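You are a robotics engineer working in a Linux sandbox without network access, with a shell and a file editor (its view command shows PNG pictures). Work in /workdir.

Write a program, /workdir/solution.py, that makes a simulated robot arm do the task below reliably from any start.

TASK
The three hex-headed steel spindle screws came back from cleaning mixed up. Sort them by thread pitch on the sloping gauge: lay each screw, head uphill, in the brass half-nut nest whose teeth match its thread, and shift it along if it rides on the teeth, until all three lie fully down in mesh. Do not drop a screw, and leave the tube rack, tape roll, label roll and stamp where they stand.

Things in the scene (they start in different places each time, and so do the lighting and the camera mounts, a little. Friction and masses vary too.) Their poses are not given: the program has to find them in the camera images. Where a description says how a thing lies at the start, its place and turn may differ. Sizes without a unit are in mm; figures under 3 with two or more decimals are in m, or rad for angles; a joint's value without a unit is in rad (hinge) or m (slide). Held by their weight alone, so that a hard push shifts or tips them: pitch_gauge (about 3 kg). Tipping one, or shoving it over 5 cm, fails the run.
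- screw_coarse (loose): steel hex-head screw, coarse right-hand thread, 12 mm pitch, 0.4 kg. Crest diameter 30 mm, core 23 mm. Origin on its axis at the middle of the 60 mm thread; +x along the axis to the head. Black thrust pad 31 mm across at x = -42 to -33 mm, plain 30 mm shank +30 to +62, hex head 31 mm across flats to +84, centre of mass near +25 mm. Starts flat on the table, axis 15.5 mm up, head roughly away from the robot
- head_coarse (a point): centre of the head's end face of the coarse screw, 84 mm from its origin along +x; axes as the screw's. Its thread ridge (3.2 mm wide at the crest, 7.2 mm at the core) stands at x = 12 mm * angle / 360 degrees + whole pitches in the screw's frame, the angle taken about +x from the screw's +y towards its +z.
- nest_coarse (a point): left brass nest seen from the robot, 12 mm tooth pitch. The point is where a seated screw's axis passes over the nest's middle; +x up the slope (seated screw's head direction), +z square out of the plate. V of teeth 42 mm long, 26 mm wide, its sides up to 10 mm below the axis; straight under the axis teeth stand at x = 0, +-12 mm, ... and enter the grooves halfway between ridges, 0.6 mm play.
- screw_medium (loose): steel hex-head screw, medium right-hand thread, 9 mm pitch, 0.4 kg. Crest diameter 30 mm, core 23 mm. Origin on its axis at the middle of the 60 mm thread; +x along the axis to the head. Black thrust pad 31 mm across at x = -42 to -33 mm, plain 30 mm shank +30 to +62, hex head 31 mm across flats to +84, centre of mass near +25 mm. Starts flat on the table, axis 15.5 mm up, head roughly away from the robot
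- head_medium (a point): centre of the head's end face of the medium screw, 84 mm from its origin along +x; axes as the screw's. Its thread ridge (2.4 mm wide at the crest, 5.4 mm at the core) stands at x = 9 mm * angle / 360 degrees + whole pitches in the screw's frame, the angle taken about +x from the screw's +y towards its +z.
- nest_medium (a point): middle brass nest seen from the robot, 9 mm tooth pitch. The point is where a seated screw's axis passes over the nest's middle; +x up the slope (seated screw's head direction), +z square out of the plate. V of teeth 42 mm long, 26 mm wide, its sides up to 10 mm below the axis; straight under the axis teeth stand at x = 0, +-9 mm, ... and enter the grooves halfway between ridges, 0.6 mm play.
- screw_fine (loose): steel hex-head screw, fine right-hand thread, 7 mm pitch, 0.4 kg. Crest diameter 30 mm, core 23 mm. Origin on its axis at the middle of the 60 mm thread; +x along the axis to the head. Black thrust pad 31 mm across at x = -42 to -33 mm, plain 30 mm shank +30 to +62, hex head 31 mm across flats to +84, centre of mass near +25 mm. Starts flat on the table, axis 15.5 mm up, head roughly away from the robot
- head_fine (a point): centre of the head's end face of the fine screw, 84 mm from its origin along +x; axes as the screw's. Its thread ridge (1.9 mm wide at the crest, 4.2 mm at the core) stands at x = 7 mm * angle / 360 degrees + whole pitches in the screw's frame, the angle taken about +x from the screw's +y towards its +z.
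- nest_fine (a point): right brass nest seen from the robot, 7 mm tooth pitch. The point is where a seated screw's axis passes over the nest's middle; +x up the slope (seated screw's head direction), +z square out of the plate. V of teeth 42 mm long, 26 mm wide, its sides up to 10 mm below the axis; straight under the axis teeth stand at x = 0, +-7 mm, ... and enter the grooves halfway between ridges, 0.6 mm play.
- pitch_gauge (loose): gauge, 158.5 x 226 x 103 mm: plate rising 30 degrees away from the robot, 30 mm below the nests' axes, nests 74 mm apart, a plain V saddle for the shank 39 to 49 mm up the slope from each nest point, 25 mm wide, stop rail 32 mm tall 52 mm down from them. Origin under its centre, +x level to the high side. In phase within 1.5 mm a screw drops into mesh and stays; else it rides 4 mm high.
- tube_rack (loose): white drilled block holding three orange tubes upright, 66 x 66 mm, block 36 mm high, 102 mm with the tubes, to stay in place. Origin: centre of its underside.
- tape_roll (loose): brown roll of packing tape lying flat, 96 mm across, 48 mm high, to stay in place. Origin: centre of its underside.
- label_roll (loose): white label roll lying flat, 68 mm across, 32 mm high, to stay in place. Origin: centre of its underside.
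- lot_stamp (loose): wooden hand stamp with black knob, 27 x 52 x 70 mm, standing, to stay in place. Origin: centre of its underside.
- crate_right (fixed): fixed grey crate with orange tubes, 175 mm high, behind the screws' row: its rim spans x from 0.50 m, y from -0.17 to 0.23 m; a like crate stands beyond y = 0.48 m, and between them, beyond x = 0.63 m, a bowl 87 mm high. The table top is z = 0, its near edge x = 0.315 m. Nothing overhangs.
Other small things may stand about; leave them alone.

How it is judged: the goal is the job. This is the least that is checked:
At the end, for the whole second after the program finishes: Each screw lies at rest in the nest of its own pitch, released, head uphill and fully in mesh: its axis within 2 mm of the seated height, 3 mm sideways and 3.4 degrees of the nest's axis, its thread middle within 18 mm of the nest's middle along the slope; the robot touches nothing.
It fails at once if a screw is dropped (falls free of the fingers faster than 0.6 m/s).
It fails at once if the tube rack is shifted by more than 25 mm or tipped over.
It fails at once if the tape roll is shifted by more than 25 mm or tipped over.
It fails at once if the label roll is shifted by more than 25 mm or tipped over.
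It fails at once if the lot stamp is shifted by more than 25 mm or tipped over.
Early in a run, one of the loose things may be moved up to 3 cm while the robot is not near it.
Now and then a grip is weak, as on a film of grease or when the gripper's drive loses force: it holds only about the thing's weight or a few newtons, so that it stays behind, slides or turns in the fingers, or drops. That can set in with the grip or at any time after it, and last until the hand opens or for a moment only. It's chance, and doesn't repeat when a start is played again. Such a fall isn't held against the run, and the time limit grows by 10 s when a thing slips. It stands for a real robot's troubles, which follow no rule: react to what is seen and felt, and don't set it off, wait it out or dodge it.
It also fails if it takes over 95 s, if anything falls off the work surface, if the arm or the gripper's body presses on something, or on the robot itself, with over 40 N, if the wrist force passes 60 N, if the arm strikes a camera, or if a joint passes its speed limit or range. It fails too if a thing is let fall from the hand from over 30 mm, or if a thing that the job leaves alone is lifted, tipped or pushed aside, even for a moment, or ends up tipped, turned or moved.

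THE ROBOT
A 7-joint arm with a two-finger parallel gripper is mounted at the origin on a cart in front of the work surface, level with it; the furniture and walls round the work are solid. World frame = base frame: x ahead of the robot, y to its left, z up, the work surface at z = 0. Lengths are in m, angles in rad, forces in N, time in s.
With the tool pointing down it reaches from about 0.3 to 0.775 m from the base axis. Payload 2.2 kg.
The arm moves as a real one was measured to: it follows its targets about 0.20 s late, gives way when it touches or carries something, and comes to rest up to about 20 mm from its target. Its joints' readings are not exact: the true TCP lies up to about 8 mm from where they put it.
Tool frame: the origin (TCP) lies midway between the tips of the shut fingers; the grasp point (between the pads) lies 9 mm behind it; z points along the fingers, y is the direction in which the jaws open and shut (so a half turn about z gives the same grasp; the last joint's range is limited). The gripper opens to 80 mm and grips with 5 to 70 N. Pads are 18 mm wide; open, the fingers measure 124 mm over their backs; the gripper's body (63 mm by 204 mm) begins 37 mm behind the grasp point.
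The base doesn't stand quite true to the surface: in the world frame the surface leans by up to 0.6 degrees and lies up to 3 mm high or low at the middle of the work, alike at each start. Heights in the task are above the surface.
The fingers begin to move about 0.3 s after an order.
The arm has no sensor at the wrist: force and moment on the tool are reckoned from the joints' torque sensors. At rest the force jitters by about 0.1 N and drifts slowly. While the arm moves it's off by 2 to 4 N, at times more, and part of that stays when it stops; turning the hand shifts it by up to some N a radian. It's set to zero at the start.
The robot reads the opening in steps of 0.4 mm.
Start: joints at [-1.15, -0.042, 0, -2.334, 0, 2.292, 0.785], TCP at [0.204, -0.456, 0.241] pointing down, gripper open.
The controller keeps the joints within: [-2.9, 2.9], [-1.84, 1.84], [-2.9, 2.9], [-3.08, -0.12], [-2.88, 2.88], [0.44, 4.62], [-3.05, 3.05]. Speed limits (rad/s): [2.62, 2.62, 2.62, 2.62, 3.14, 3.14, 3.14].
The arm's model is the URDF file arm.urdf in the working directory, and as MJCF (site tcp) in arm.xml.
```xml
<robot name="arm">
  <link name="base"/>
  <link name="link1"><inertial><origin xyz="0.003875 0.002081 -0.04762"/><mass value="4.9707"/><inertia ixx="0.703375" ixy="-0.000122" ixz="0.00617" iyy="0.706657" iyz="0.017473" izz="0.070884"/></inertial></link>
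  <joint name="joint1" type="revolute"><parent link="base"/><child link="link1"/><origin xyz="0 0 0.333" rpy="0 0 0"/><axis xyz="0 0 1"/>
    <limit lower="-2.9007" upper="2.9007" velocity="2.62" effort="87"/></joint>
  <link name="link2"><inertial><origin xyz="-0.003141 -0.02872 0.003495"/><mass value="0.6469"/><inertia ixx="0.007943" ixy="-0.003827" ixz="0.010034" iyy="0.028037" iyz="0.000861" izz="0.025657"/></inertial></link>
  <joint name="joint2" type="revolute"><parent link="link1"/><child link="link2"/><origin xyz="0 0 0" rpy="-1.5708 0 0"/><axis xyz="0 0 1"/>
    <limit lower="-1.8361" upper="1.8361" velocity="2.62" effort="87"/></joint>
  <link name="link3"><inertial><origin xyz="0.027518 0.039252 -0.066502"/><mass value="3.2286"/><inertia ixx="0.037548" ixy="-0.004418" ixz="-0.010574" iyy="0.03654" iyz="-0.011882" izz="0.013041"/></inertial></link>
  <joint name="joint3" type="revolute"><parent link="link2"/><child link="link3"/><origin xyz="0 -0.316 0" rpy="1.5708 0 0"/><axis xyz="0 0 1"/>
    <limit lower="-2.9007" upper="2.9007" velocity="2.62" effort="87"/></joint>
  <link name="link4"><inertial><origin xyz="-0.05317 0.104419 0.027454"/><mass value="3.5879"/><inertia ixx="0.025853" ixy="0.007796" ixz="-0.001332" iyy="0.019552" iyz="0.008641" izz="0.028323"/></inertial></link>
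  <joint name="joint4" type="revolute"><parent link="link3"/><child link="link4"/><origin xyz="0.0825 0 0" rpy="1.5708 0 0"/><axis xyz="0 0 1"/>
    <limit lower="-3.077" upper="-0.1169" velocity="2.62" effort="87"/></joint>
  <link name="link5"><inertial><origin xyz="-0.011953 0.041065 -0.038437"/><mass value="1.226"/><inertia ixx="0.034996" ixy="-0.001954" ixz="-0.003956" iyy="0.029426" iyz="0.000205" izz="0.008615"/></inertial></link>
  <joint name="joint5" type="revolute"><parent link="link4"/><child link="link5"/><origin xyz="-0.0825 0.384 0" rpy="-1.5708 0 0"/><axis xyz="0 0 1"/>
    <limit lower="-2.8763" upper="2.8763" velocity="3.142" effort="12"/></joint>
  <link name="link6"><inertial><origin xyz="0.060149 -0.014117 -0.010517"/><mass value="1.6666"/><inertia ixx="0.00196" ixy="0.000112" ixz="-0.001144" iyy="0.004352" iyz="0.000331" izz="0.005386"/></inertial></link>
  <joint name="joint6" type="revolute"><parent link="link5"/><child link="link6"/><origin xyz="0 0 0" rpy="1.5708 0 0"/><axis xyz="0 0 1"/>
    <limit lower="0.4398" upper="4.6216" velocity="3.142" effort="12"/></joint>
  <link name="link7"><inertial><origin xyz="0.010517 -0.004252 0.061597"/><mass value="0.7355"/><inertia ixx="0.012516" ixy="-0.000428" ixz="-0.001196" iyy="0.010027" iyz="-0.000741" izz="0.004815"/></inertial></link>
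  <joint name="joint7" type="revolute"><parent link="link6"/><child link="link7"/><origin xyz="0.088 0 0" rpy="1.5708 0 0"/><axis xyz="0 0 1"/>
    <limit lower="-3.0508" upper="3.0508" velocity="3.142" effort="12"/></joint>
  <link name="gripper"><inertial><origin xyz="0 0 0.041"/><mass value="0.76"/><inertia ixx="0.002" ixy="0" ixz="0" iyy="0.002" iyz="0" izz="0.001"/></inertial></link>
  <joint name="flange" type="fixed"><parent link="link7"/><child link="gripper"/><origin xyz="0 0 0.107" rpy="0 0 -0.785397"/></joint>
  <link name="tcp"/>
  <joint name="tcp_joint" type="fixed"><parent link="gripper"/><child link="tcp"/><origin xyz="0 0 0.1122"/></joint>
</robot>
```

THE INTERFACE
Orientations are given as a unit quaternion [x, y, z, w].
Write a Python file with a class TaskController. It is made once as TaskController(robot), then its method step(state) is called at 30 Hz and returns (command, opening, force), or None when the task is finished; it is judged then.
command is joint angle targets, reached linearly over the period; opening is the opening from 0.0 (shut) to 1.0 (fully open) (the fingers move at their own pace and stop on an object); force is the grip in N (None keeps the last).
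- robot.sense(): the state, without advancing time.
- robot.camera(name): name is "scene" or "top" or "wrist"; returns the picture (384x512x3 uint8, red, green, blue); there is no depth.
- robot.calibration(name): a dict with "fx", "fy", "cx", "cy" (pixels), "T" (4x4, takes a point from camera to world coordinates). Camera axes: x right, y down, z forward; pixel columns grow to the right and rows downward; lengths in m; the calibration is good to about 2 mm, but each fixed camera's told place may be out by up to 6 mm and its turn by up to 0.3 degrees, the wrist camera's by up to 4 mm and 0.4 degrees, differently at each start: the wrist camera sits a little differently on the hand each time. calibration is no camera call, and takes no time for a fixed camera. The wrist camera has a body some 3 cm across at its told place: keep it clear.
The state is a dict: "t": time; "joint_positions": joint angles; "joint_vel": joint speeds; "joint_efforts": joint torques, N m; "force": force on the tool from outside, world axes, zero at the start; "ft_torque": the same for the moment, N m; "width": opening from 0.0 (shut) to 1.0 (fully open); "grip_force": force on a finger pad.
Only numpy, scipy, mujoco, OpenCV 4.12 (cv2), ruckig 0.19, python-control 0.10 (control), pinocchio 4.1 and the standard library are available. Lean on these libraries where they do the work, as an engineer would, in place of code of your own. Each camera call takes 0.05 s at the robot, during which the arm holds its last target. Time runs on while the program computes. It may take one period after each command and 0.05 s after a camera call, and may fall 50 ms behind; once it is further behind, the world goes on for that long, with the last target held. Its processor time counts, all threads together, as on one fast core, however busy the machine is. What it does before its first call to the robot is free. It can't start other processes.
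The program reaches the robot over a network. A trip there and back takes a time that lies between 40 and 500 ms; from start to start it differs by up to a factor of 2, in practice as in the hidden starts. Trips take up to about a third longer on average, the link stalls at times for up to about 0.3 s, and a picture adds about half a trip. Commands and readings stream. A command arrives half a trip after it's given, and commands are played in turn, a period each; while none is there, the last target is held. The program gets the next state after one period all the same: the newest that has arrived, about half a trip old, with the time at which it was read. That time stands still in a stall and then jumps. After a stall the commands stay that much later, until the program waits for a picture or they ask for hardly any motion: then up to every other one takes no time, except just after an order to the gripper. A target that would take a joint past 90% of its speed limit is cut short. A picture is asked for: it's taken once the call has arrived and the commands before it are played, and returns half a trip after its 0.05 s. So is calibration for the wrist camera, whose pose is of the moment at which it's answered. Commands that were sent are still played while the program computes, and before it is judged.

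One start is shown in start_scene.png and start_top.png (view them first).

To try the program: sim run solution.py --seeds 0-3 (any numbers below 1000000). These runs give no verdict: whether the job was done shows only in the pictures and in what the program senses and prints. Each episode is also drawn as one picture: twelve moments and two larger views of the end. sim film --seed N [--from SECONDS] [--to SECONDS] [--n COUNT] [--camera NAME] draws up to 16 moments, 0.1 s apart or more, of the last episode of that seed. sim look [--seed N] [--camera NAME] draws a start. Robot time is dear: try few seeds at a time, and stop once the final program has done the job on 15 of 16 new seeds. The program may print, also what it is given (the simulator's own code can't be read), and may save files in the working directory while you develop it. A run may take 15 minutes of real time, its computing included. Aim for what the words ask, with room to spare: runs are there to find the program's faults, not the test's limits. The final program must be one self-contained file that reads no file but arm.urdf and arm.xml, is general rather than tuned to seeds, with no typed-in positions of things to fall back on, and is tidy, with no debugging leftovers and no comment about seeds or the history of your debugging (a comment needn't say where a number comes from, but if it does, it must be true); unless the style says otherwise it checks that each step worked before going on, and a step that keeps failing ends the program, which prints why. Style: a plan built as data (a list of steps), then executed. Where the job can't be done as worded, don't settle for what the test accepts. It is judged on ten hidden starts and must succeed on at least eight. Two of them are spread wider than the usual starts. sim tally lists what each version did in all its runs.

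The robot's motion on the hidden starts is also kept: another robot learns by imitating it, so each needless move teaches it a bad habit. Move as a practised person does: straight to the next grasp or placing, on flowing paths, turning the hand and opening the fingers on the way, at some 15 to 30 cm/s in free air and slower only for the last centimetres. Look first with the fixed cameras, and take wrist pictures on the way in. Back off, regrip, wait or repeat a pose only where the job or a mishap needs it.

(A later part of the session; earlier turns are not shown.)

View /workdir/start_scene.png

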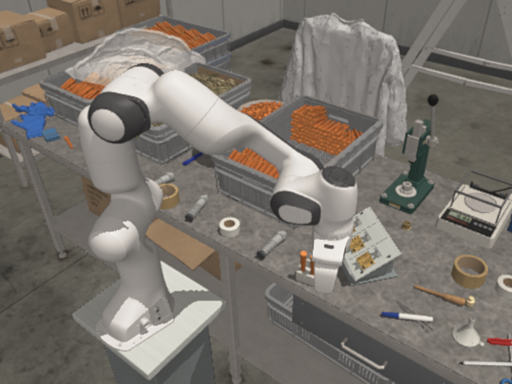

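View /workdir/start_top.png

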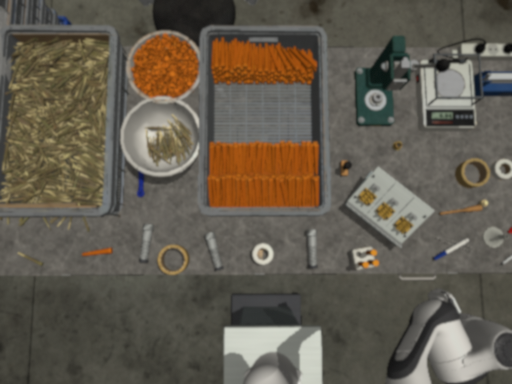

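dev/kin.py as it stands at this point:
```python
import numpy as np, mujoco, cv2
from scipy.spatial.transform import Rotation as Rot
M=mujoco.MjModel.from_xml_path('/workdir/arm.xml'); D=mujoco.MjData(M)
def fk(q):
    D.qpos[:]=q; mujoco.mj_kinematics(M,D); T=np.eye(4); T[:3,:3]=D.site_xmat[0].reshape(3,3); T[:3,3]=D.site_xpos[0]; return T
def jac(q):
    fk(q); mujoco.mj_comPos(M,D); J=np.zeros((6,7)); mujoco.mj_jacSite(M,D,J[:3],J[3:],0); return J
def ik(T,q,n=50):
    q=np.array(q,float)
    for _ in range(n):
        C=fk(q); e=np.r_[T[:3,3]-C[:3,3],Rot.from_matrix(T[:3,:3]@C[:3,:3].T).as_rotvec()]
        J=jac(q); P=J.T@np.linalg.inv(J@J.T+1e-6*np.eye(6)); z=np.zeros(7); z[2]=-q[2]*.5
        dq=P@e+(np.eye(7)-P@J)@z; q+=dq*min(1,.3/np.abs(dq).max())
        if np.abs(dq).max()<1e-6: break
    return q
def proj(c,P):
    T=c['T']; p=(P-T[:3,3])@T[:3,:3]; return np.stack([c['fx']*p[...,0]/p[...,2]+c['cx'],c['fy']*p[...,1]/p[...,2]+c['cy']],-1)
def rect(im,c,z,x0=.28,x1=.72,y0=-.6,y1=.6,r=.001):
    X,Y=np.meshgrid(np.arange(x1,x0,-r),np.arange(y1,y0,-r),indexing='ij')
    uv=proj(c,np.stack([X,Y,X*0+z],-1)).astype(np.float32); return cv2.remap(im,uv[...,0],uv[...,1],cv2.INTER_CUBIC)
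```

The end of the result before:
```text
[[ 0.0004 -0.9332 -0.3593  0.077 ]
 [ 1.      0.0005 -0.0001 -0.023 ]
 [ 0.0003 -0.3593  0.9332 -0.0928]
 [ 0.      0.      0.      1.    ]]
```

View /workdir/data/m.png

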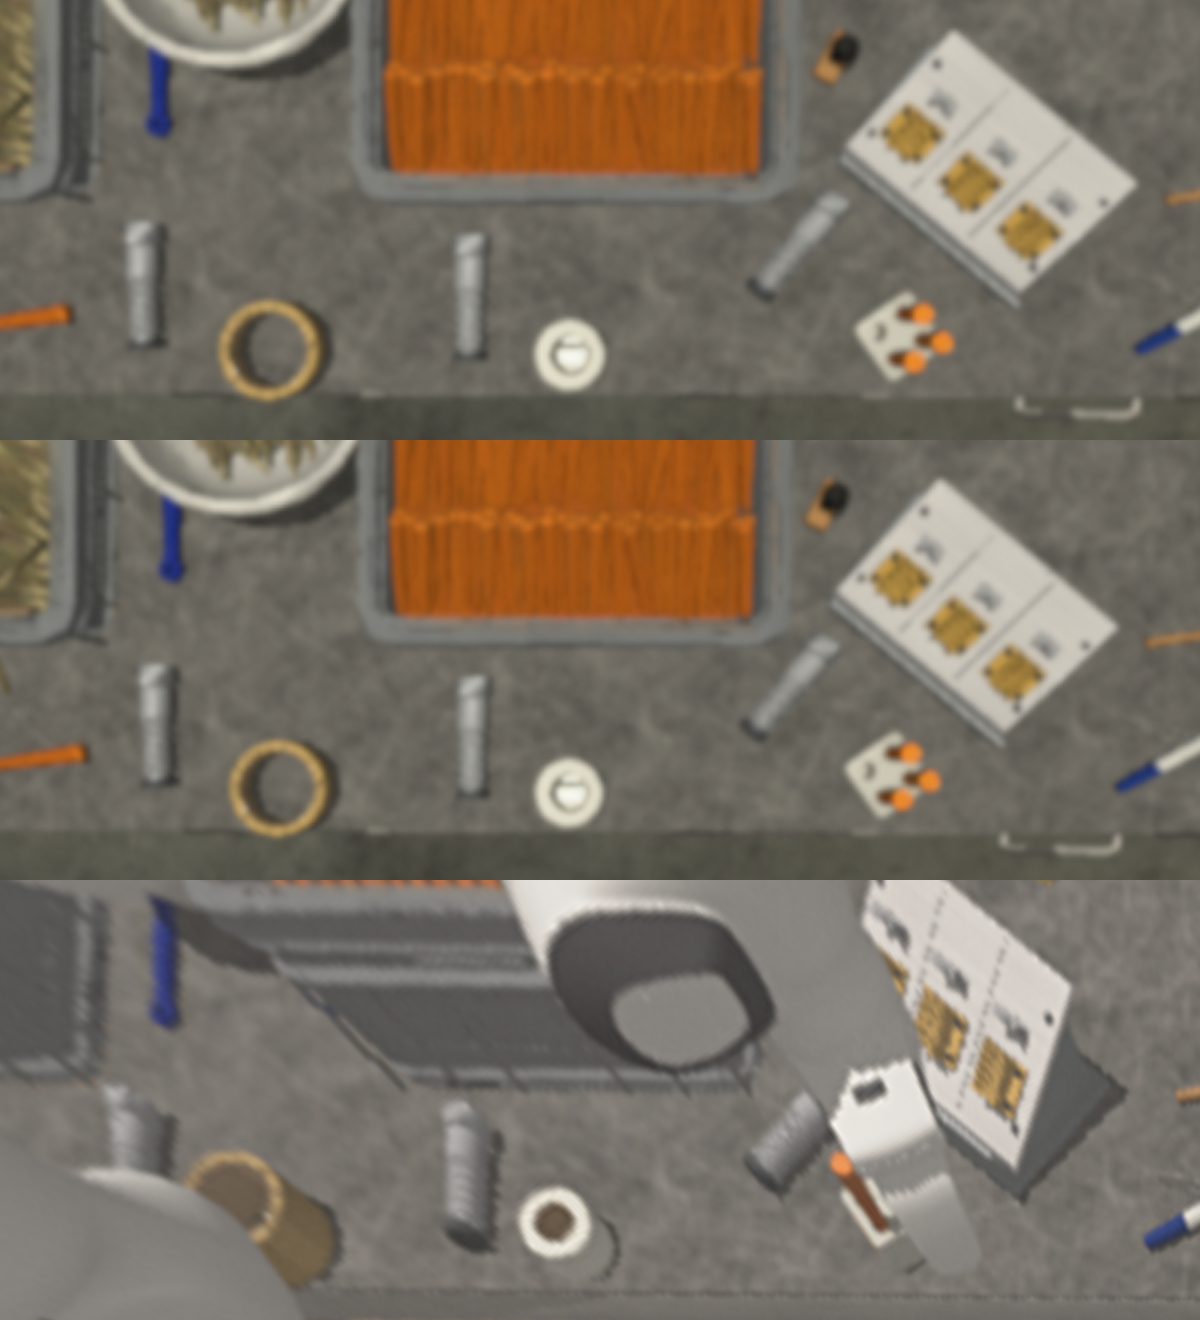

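```bash
cd /workdir; cat dev/kin.py | sed 's#/workdir/arm.xml#arm.xml#' > dev/probe1.py; cat >> dev/probe1.py <<'E'
import pickle
def pose(p,yaw,tilt):
    R=Rot.from_euler('z',yaw,degrees=True).as_matrix()@Rot.from_euler('y',-tilt,degrees=True).as_matrix()@np.diag([-1,1,-1.])
    T=np.eye(4); T[:3,:3]=R; T[:3,3]=p; return T
class TaskController:
    def __init__(s, robot):
        s.r=robot; s.st=robot.sense(); s.q=np.array(s.st['joint_positions']); s.o=1.; s.log=[]; s.pics=[]; s.g=s.run()
    def step(s,st):
        s.st=st
        try: next(s.g)
        except StopIteration:
            pickle.dump((s.log,s.pics),open('data/p1.pkl','wb')); return None
        s.log.append((st,s.q.copy(),s.o))
        return s.q,s.o,60
    def go(s,T,dur,wait=.7,seed=None):
        q1=ik(T,s.q if seed is None else seed); q0=s.q.copy(); n=int(dur*30)
        for i in range(1,n+1):
            u=i/n; s.q=q0+(q1-q0)*(10*u**3-15*u**4+6*u**5); yield
        for i in range(int(wait*30)): yield
    def pic(s,n):
        im=s.r.camera('wrist'); a=s.r.sense(); c=s.r.calibration('wrist'); s.pics.append((n,im,c,a,s.r.sense(),s.q.copy()))
    def run(s):
        sd=np.array([-.6,0,0,-2.2,0,2.3,-2.2])
        G=np.array([.533,-.357,.07]); yaw=-41
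        Tg=pose(G,yaw,30); ex=-Tg[:3,0]; ez=-Tg[:3,2]; ey=Tg[:3,1]
        yield from s.go(pose(G+[-.05,.05,.2],yaw,10),3,seed=sd); s.pic('g0')
        yield from s.go(pose(G+ex*.035+ez*.1,yaw,30),1.2); s.pic('g1')
        yield from s.go(pose(G+ex*.035+ez*.04,yaw,30),1); s.pic('g2')
        P=G+ex*.035+ez*.04
        for d in (ex*.002,ex*.004,ex*.006,ex*.004,ex*.002,ex*0,ez*.002,ez*.004,ez*.002,ez*0,ey*.002,ey*.004):
            yield from s.go(pose(P+d,yaw,30),.1,.6)
        yield from s.go(pose(G+ex*.035+ez*.06+ey*.074,yaw,30),1); s.pic('g3')
        yield from s.go(pose([.42,-.2,.2],-30,10),1.3); s.pic('c0')
        yield from s.go(pose([.40,.13,.15],0,10),1.8); s.pic('b0')
        yield from s.go(pose([.425,.13,.08],0,10),.8); s.pic('b1')
        yield from s.go(pose([.435,.13,.045],0,10),.8); s.pic('b2')
        yield from s.go(pose([.44,.13,.012],0,10),1); s.pic('b3')
        s.o=0
        for i in range(45): yield
        s.pic('b4')
        yield from s.go(pose([.42,.13,.14],0,10),1); s.pic('b5')
        yield from s.go(pose([.42,-.2,.2],-30,20),1.8,0)
        yield from s.go(pose(G+ex*.03+ez*.09,yaw,40),1.3); s.pic('h0')
        yield from s.go(pose(G+ex*.03+ez*.04,yaw,40),1); s.pic('h1')
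        yield from s.go(pose(G+ex*.03+ez*.02,yaw,40),1); s.pic('h2')
E
sim run dev/probe1.py --seeds 0; cd dev; python3 -c "
from kin import *; import pickle
np.set_printoptions(precision=4,suppress=True,linewidth=150)
log,pics=pickle.load(open('../data/p1.pkl','rb'))
for n,im,c,a,b,q in pics:
    X=np.linalg.inv(fk(b['joint_positions']))@c['T']
    print(n,a['t'],b['t'],X[:3,3],Rot.from_matrix(X[:3,:3]).as_rotvec(),'err',(fk(b['joint_positions'])-fk(q))[:3,3], b['force'], b['width'])
ims=[p[1] for p in pics]; ims+=[ims[0]*0]*(-len(ims)%4)
cv2.imwrite('../data/m.png',np.vstack([np.hstack(ims[i:i+4]) for i in range(0,len(ims),4)])[...,::-1])
"
```

View /workdir/data/m.png

```text
seed 0: ran (41.18 s)
  peaks (forces smoothed over 0.04 s; joint_speed as a share of its limit): {'wrist_N': 6.34, 'joint_speed': 0.58}
seed 0 drawn, picture: /workdir/pics/film_2_0.png
1 run
g0 3.8083 3.8833 [ 0.077  -0.023  -0.0928] [-0.2881 -0.2885  1.551 ] err [-0.0077  0.0057 -0.0054] [ -1.2391 -11.1961  -0.1765] 0.9977142857142857
g1 5.925 5.9833 [ 0.077  -0.023  -0.0928] [-0.2881 -0.2885  1.551 ] err [-0.0015  0.0026 -0.0071] [ -0.8178 -10.8345   1.5798] 0.9977142857142857
g2 7.825 7.8833 [ 0.077  -0.023  -0.0928] [-0.2881 -0.2885  1.551 ] err [-0.0059  0.0053 -0.0052] [  0.57   -10.0006   1.0661] 0.9977142857142857
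g3 18.1333 18.1917 [ 0.077  -0.023  -0.0928] [-0.2882 -0.2885  1.551 ] err [-0.0016  0.0034 -0.0109] [ -1.4216 -10.2173   0.3833] 0.9977142857142857
c0 20.325 20.3917 [ 0.077  -0.023  -0.0928] [-0.2881 -0.2885  1.551 ] err [ 0.0011 -0.0036 -0.0078] [  1.2898 -10.2491   0.4474] 0.9977142857142857
b0 23.0333 23.1 [ 0.077  -0.023  -0.0928] [-0.2881 -0.2885  1.551 ] err [-0.002 -0.002 -0.003] [ 3.7846 -8.2817  0.2183] 0.9977142857142857
b1 24.7417 24.8 [ 0.077  -0.023  -0.0928] [-0.2881 -0.2885  1.551 ] err [-0.0069 -0.0012 -0.0029] [ 1.7959 -8.4989  0.8462] 0.9977142857142857
b2 26.4417 26.5 [ 0.077  -0.023  -0.0928] [-0.2881 -0.2885  1.551 ] err [-0.0065 -0.0015 -0.0017] [ 2.5644 -8.9655  1.0147] 0.9977142857142857
b3 28.35 28.4083 [ 0.077  -0.023  -0.0928] [-0.2881 -0.2885  1.551 ] err [-0.0057 -0.0017 -0.0012] [ 2.3404 -8.1963  0.3987] 0.9977142857142857
b4 30.0583 30.1083 [ 0.077  -0.023  -0.0928] [-0.2881 -0.2885  1.551 ] err [-0.0055 -0.0014 -0.001 ] [ 1.4125 -7.3781  0.5177] 0.36149068322981365
b5 31.9833 32.0417 [ 0.077  -0.023  -0.0928] [-0.2881 -0.2885  1.551 ] err [-0.0019 -0.0022 -0.014 ] [ 3.8969 -7.9725 -4.1374] 0.36149068322981365
h0 35.9833 36.0417 [ 0.077  -0.023  -0.0928] [-0.2881 -0.2885  1.551 ] err [-0.0069  0.0092 -0.0176] [ -1.3818 -10.1645  -2.2812] 0.36149068322981365
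h1 37.8833 37.9417 [ 0.077  -0.023  -0.0928] [-0.2882 -0.2885  1.551 ] err [-0.0099  0.0069 -0.016 ] [ -0.6703 -10.7089  -2.2324] 0.36149068322981365
h2 39.7833 39.85 [ 0.077  -0.023  -0.0928] [-0.2881 -0.2885  1.551 ] err [-0.0123  0.0097 -0.0101] [-3.4984 -5.9791  2.5725] 0.36149068322981365
```

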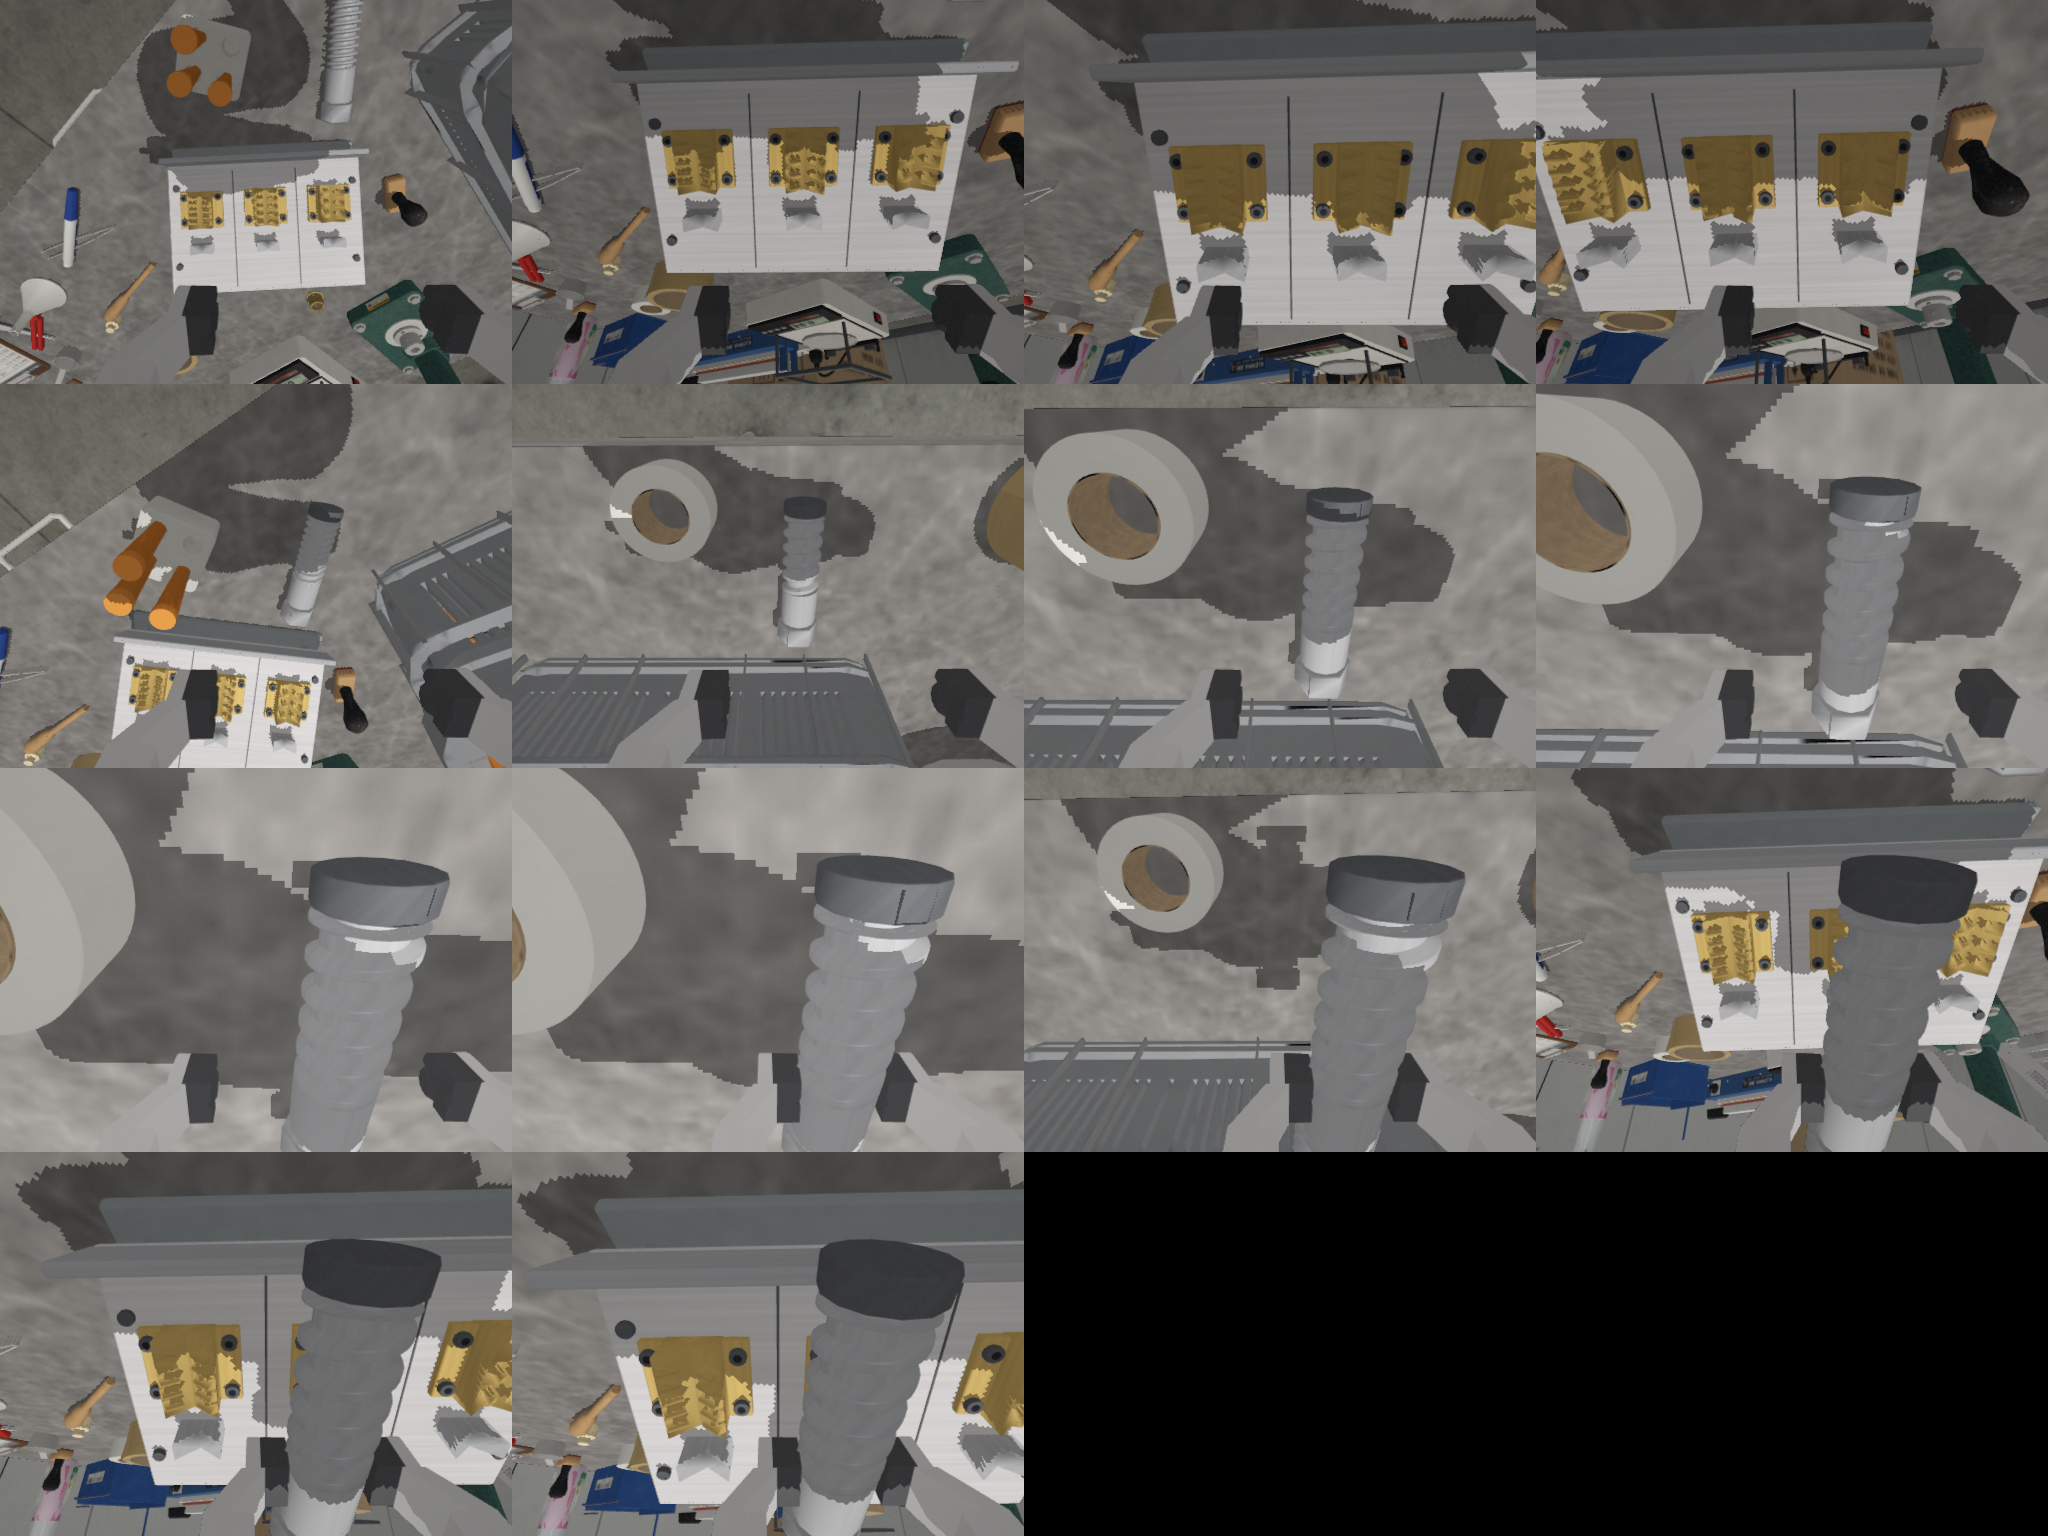

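```bash
cd /workdir/dev; cat > pl.py <<'E'
from kin import *; import pickle
import matplotlib; matplotlib.use('Agg'); import matplotlib.pyplot as plt
log,pics=pickle.load(open('../data/p1.pkl','rb'))
t=np.array([l[0]['t'] for l in log]); q=np.array([l[0]['joint_positions'] for l in log]); c=np.array([l[1] for l in log]); tau=np.array([l[0]['joint_efforts'] for l in log]);F=np.array([l[0]['force'] for l in log])
f,a=plt.subplots(9,2,figsize=(20,18))
for j in range(7):
    a[j,0].plot(t,q[:,j]-np.interp(t-.22,t,c[:,j])); a[j,0].set_ylim(-.03,.03); a[j,0].grid()
    b=a[j,0].twinx(); b.plot(t,c[:,j],'r',lw=.5)
    m=(t>7.5)&(t<16.5); a[j,1].plot(t[m],q[m,j]-q[m,j][0]); a[j,1].plot(t[m],c[m,j]-c[m,j][0])
P=np.array([fk(x)[:3,3] for x in q]);C=np.array([fk(x)[:3,3] for x in c])
a[7,0].plot(t,F); a[7,1].plot(t[m],P[m]-P[m][0]);a[7,1].plot(t[m],C[m]-C[m][0],':')
a[8,0].plot(t,[l[0]['width'] for l in log]); a[8,0].plot(t,[l[0]['grip_force']/60 for l in log]);a[8,0].plot(t,[l[2] for l in log]); a[8,0].set_xlim(28,31)
a[8,1].plot(np.diff(t)); a[8,1].set_ylim(0,.3)
plt.tight_layout(); plt.savefig('../data/m.png',dpi=90)
ims=[cv2.resize(p[1],None,fx=2,fy=2,interpolation=cv2.INTER_CUBIC) for p in pics if p[0] in('g2','b2','b5','h1')]
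cv2.imwrite('../data/m2.png',np.vstack([np.hstack(ims[i:i+2]) for i in range(0,len(ims),2)])[...,::-1])
E
python3 pl.py
```

View /workdir/data/m.png

View /workdir/data/m2.png

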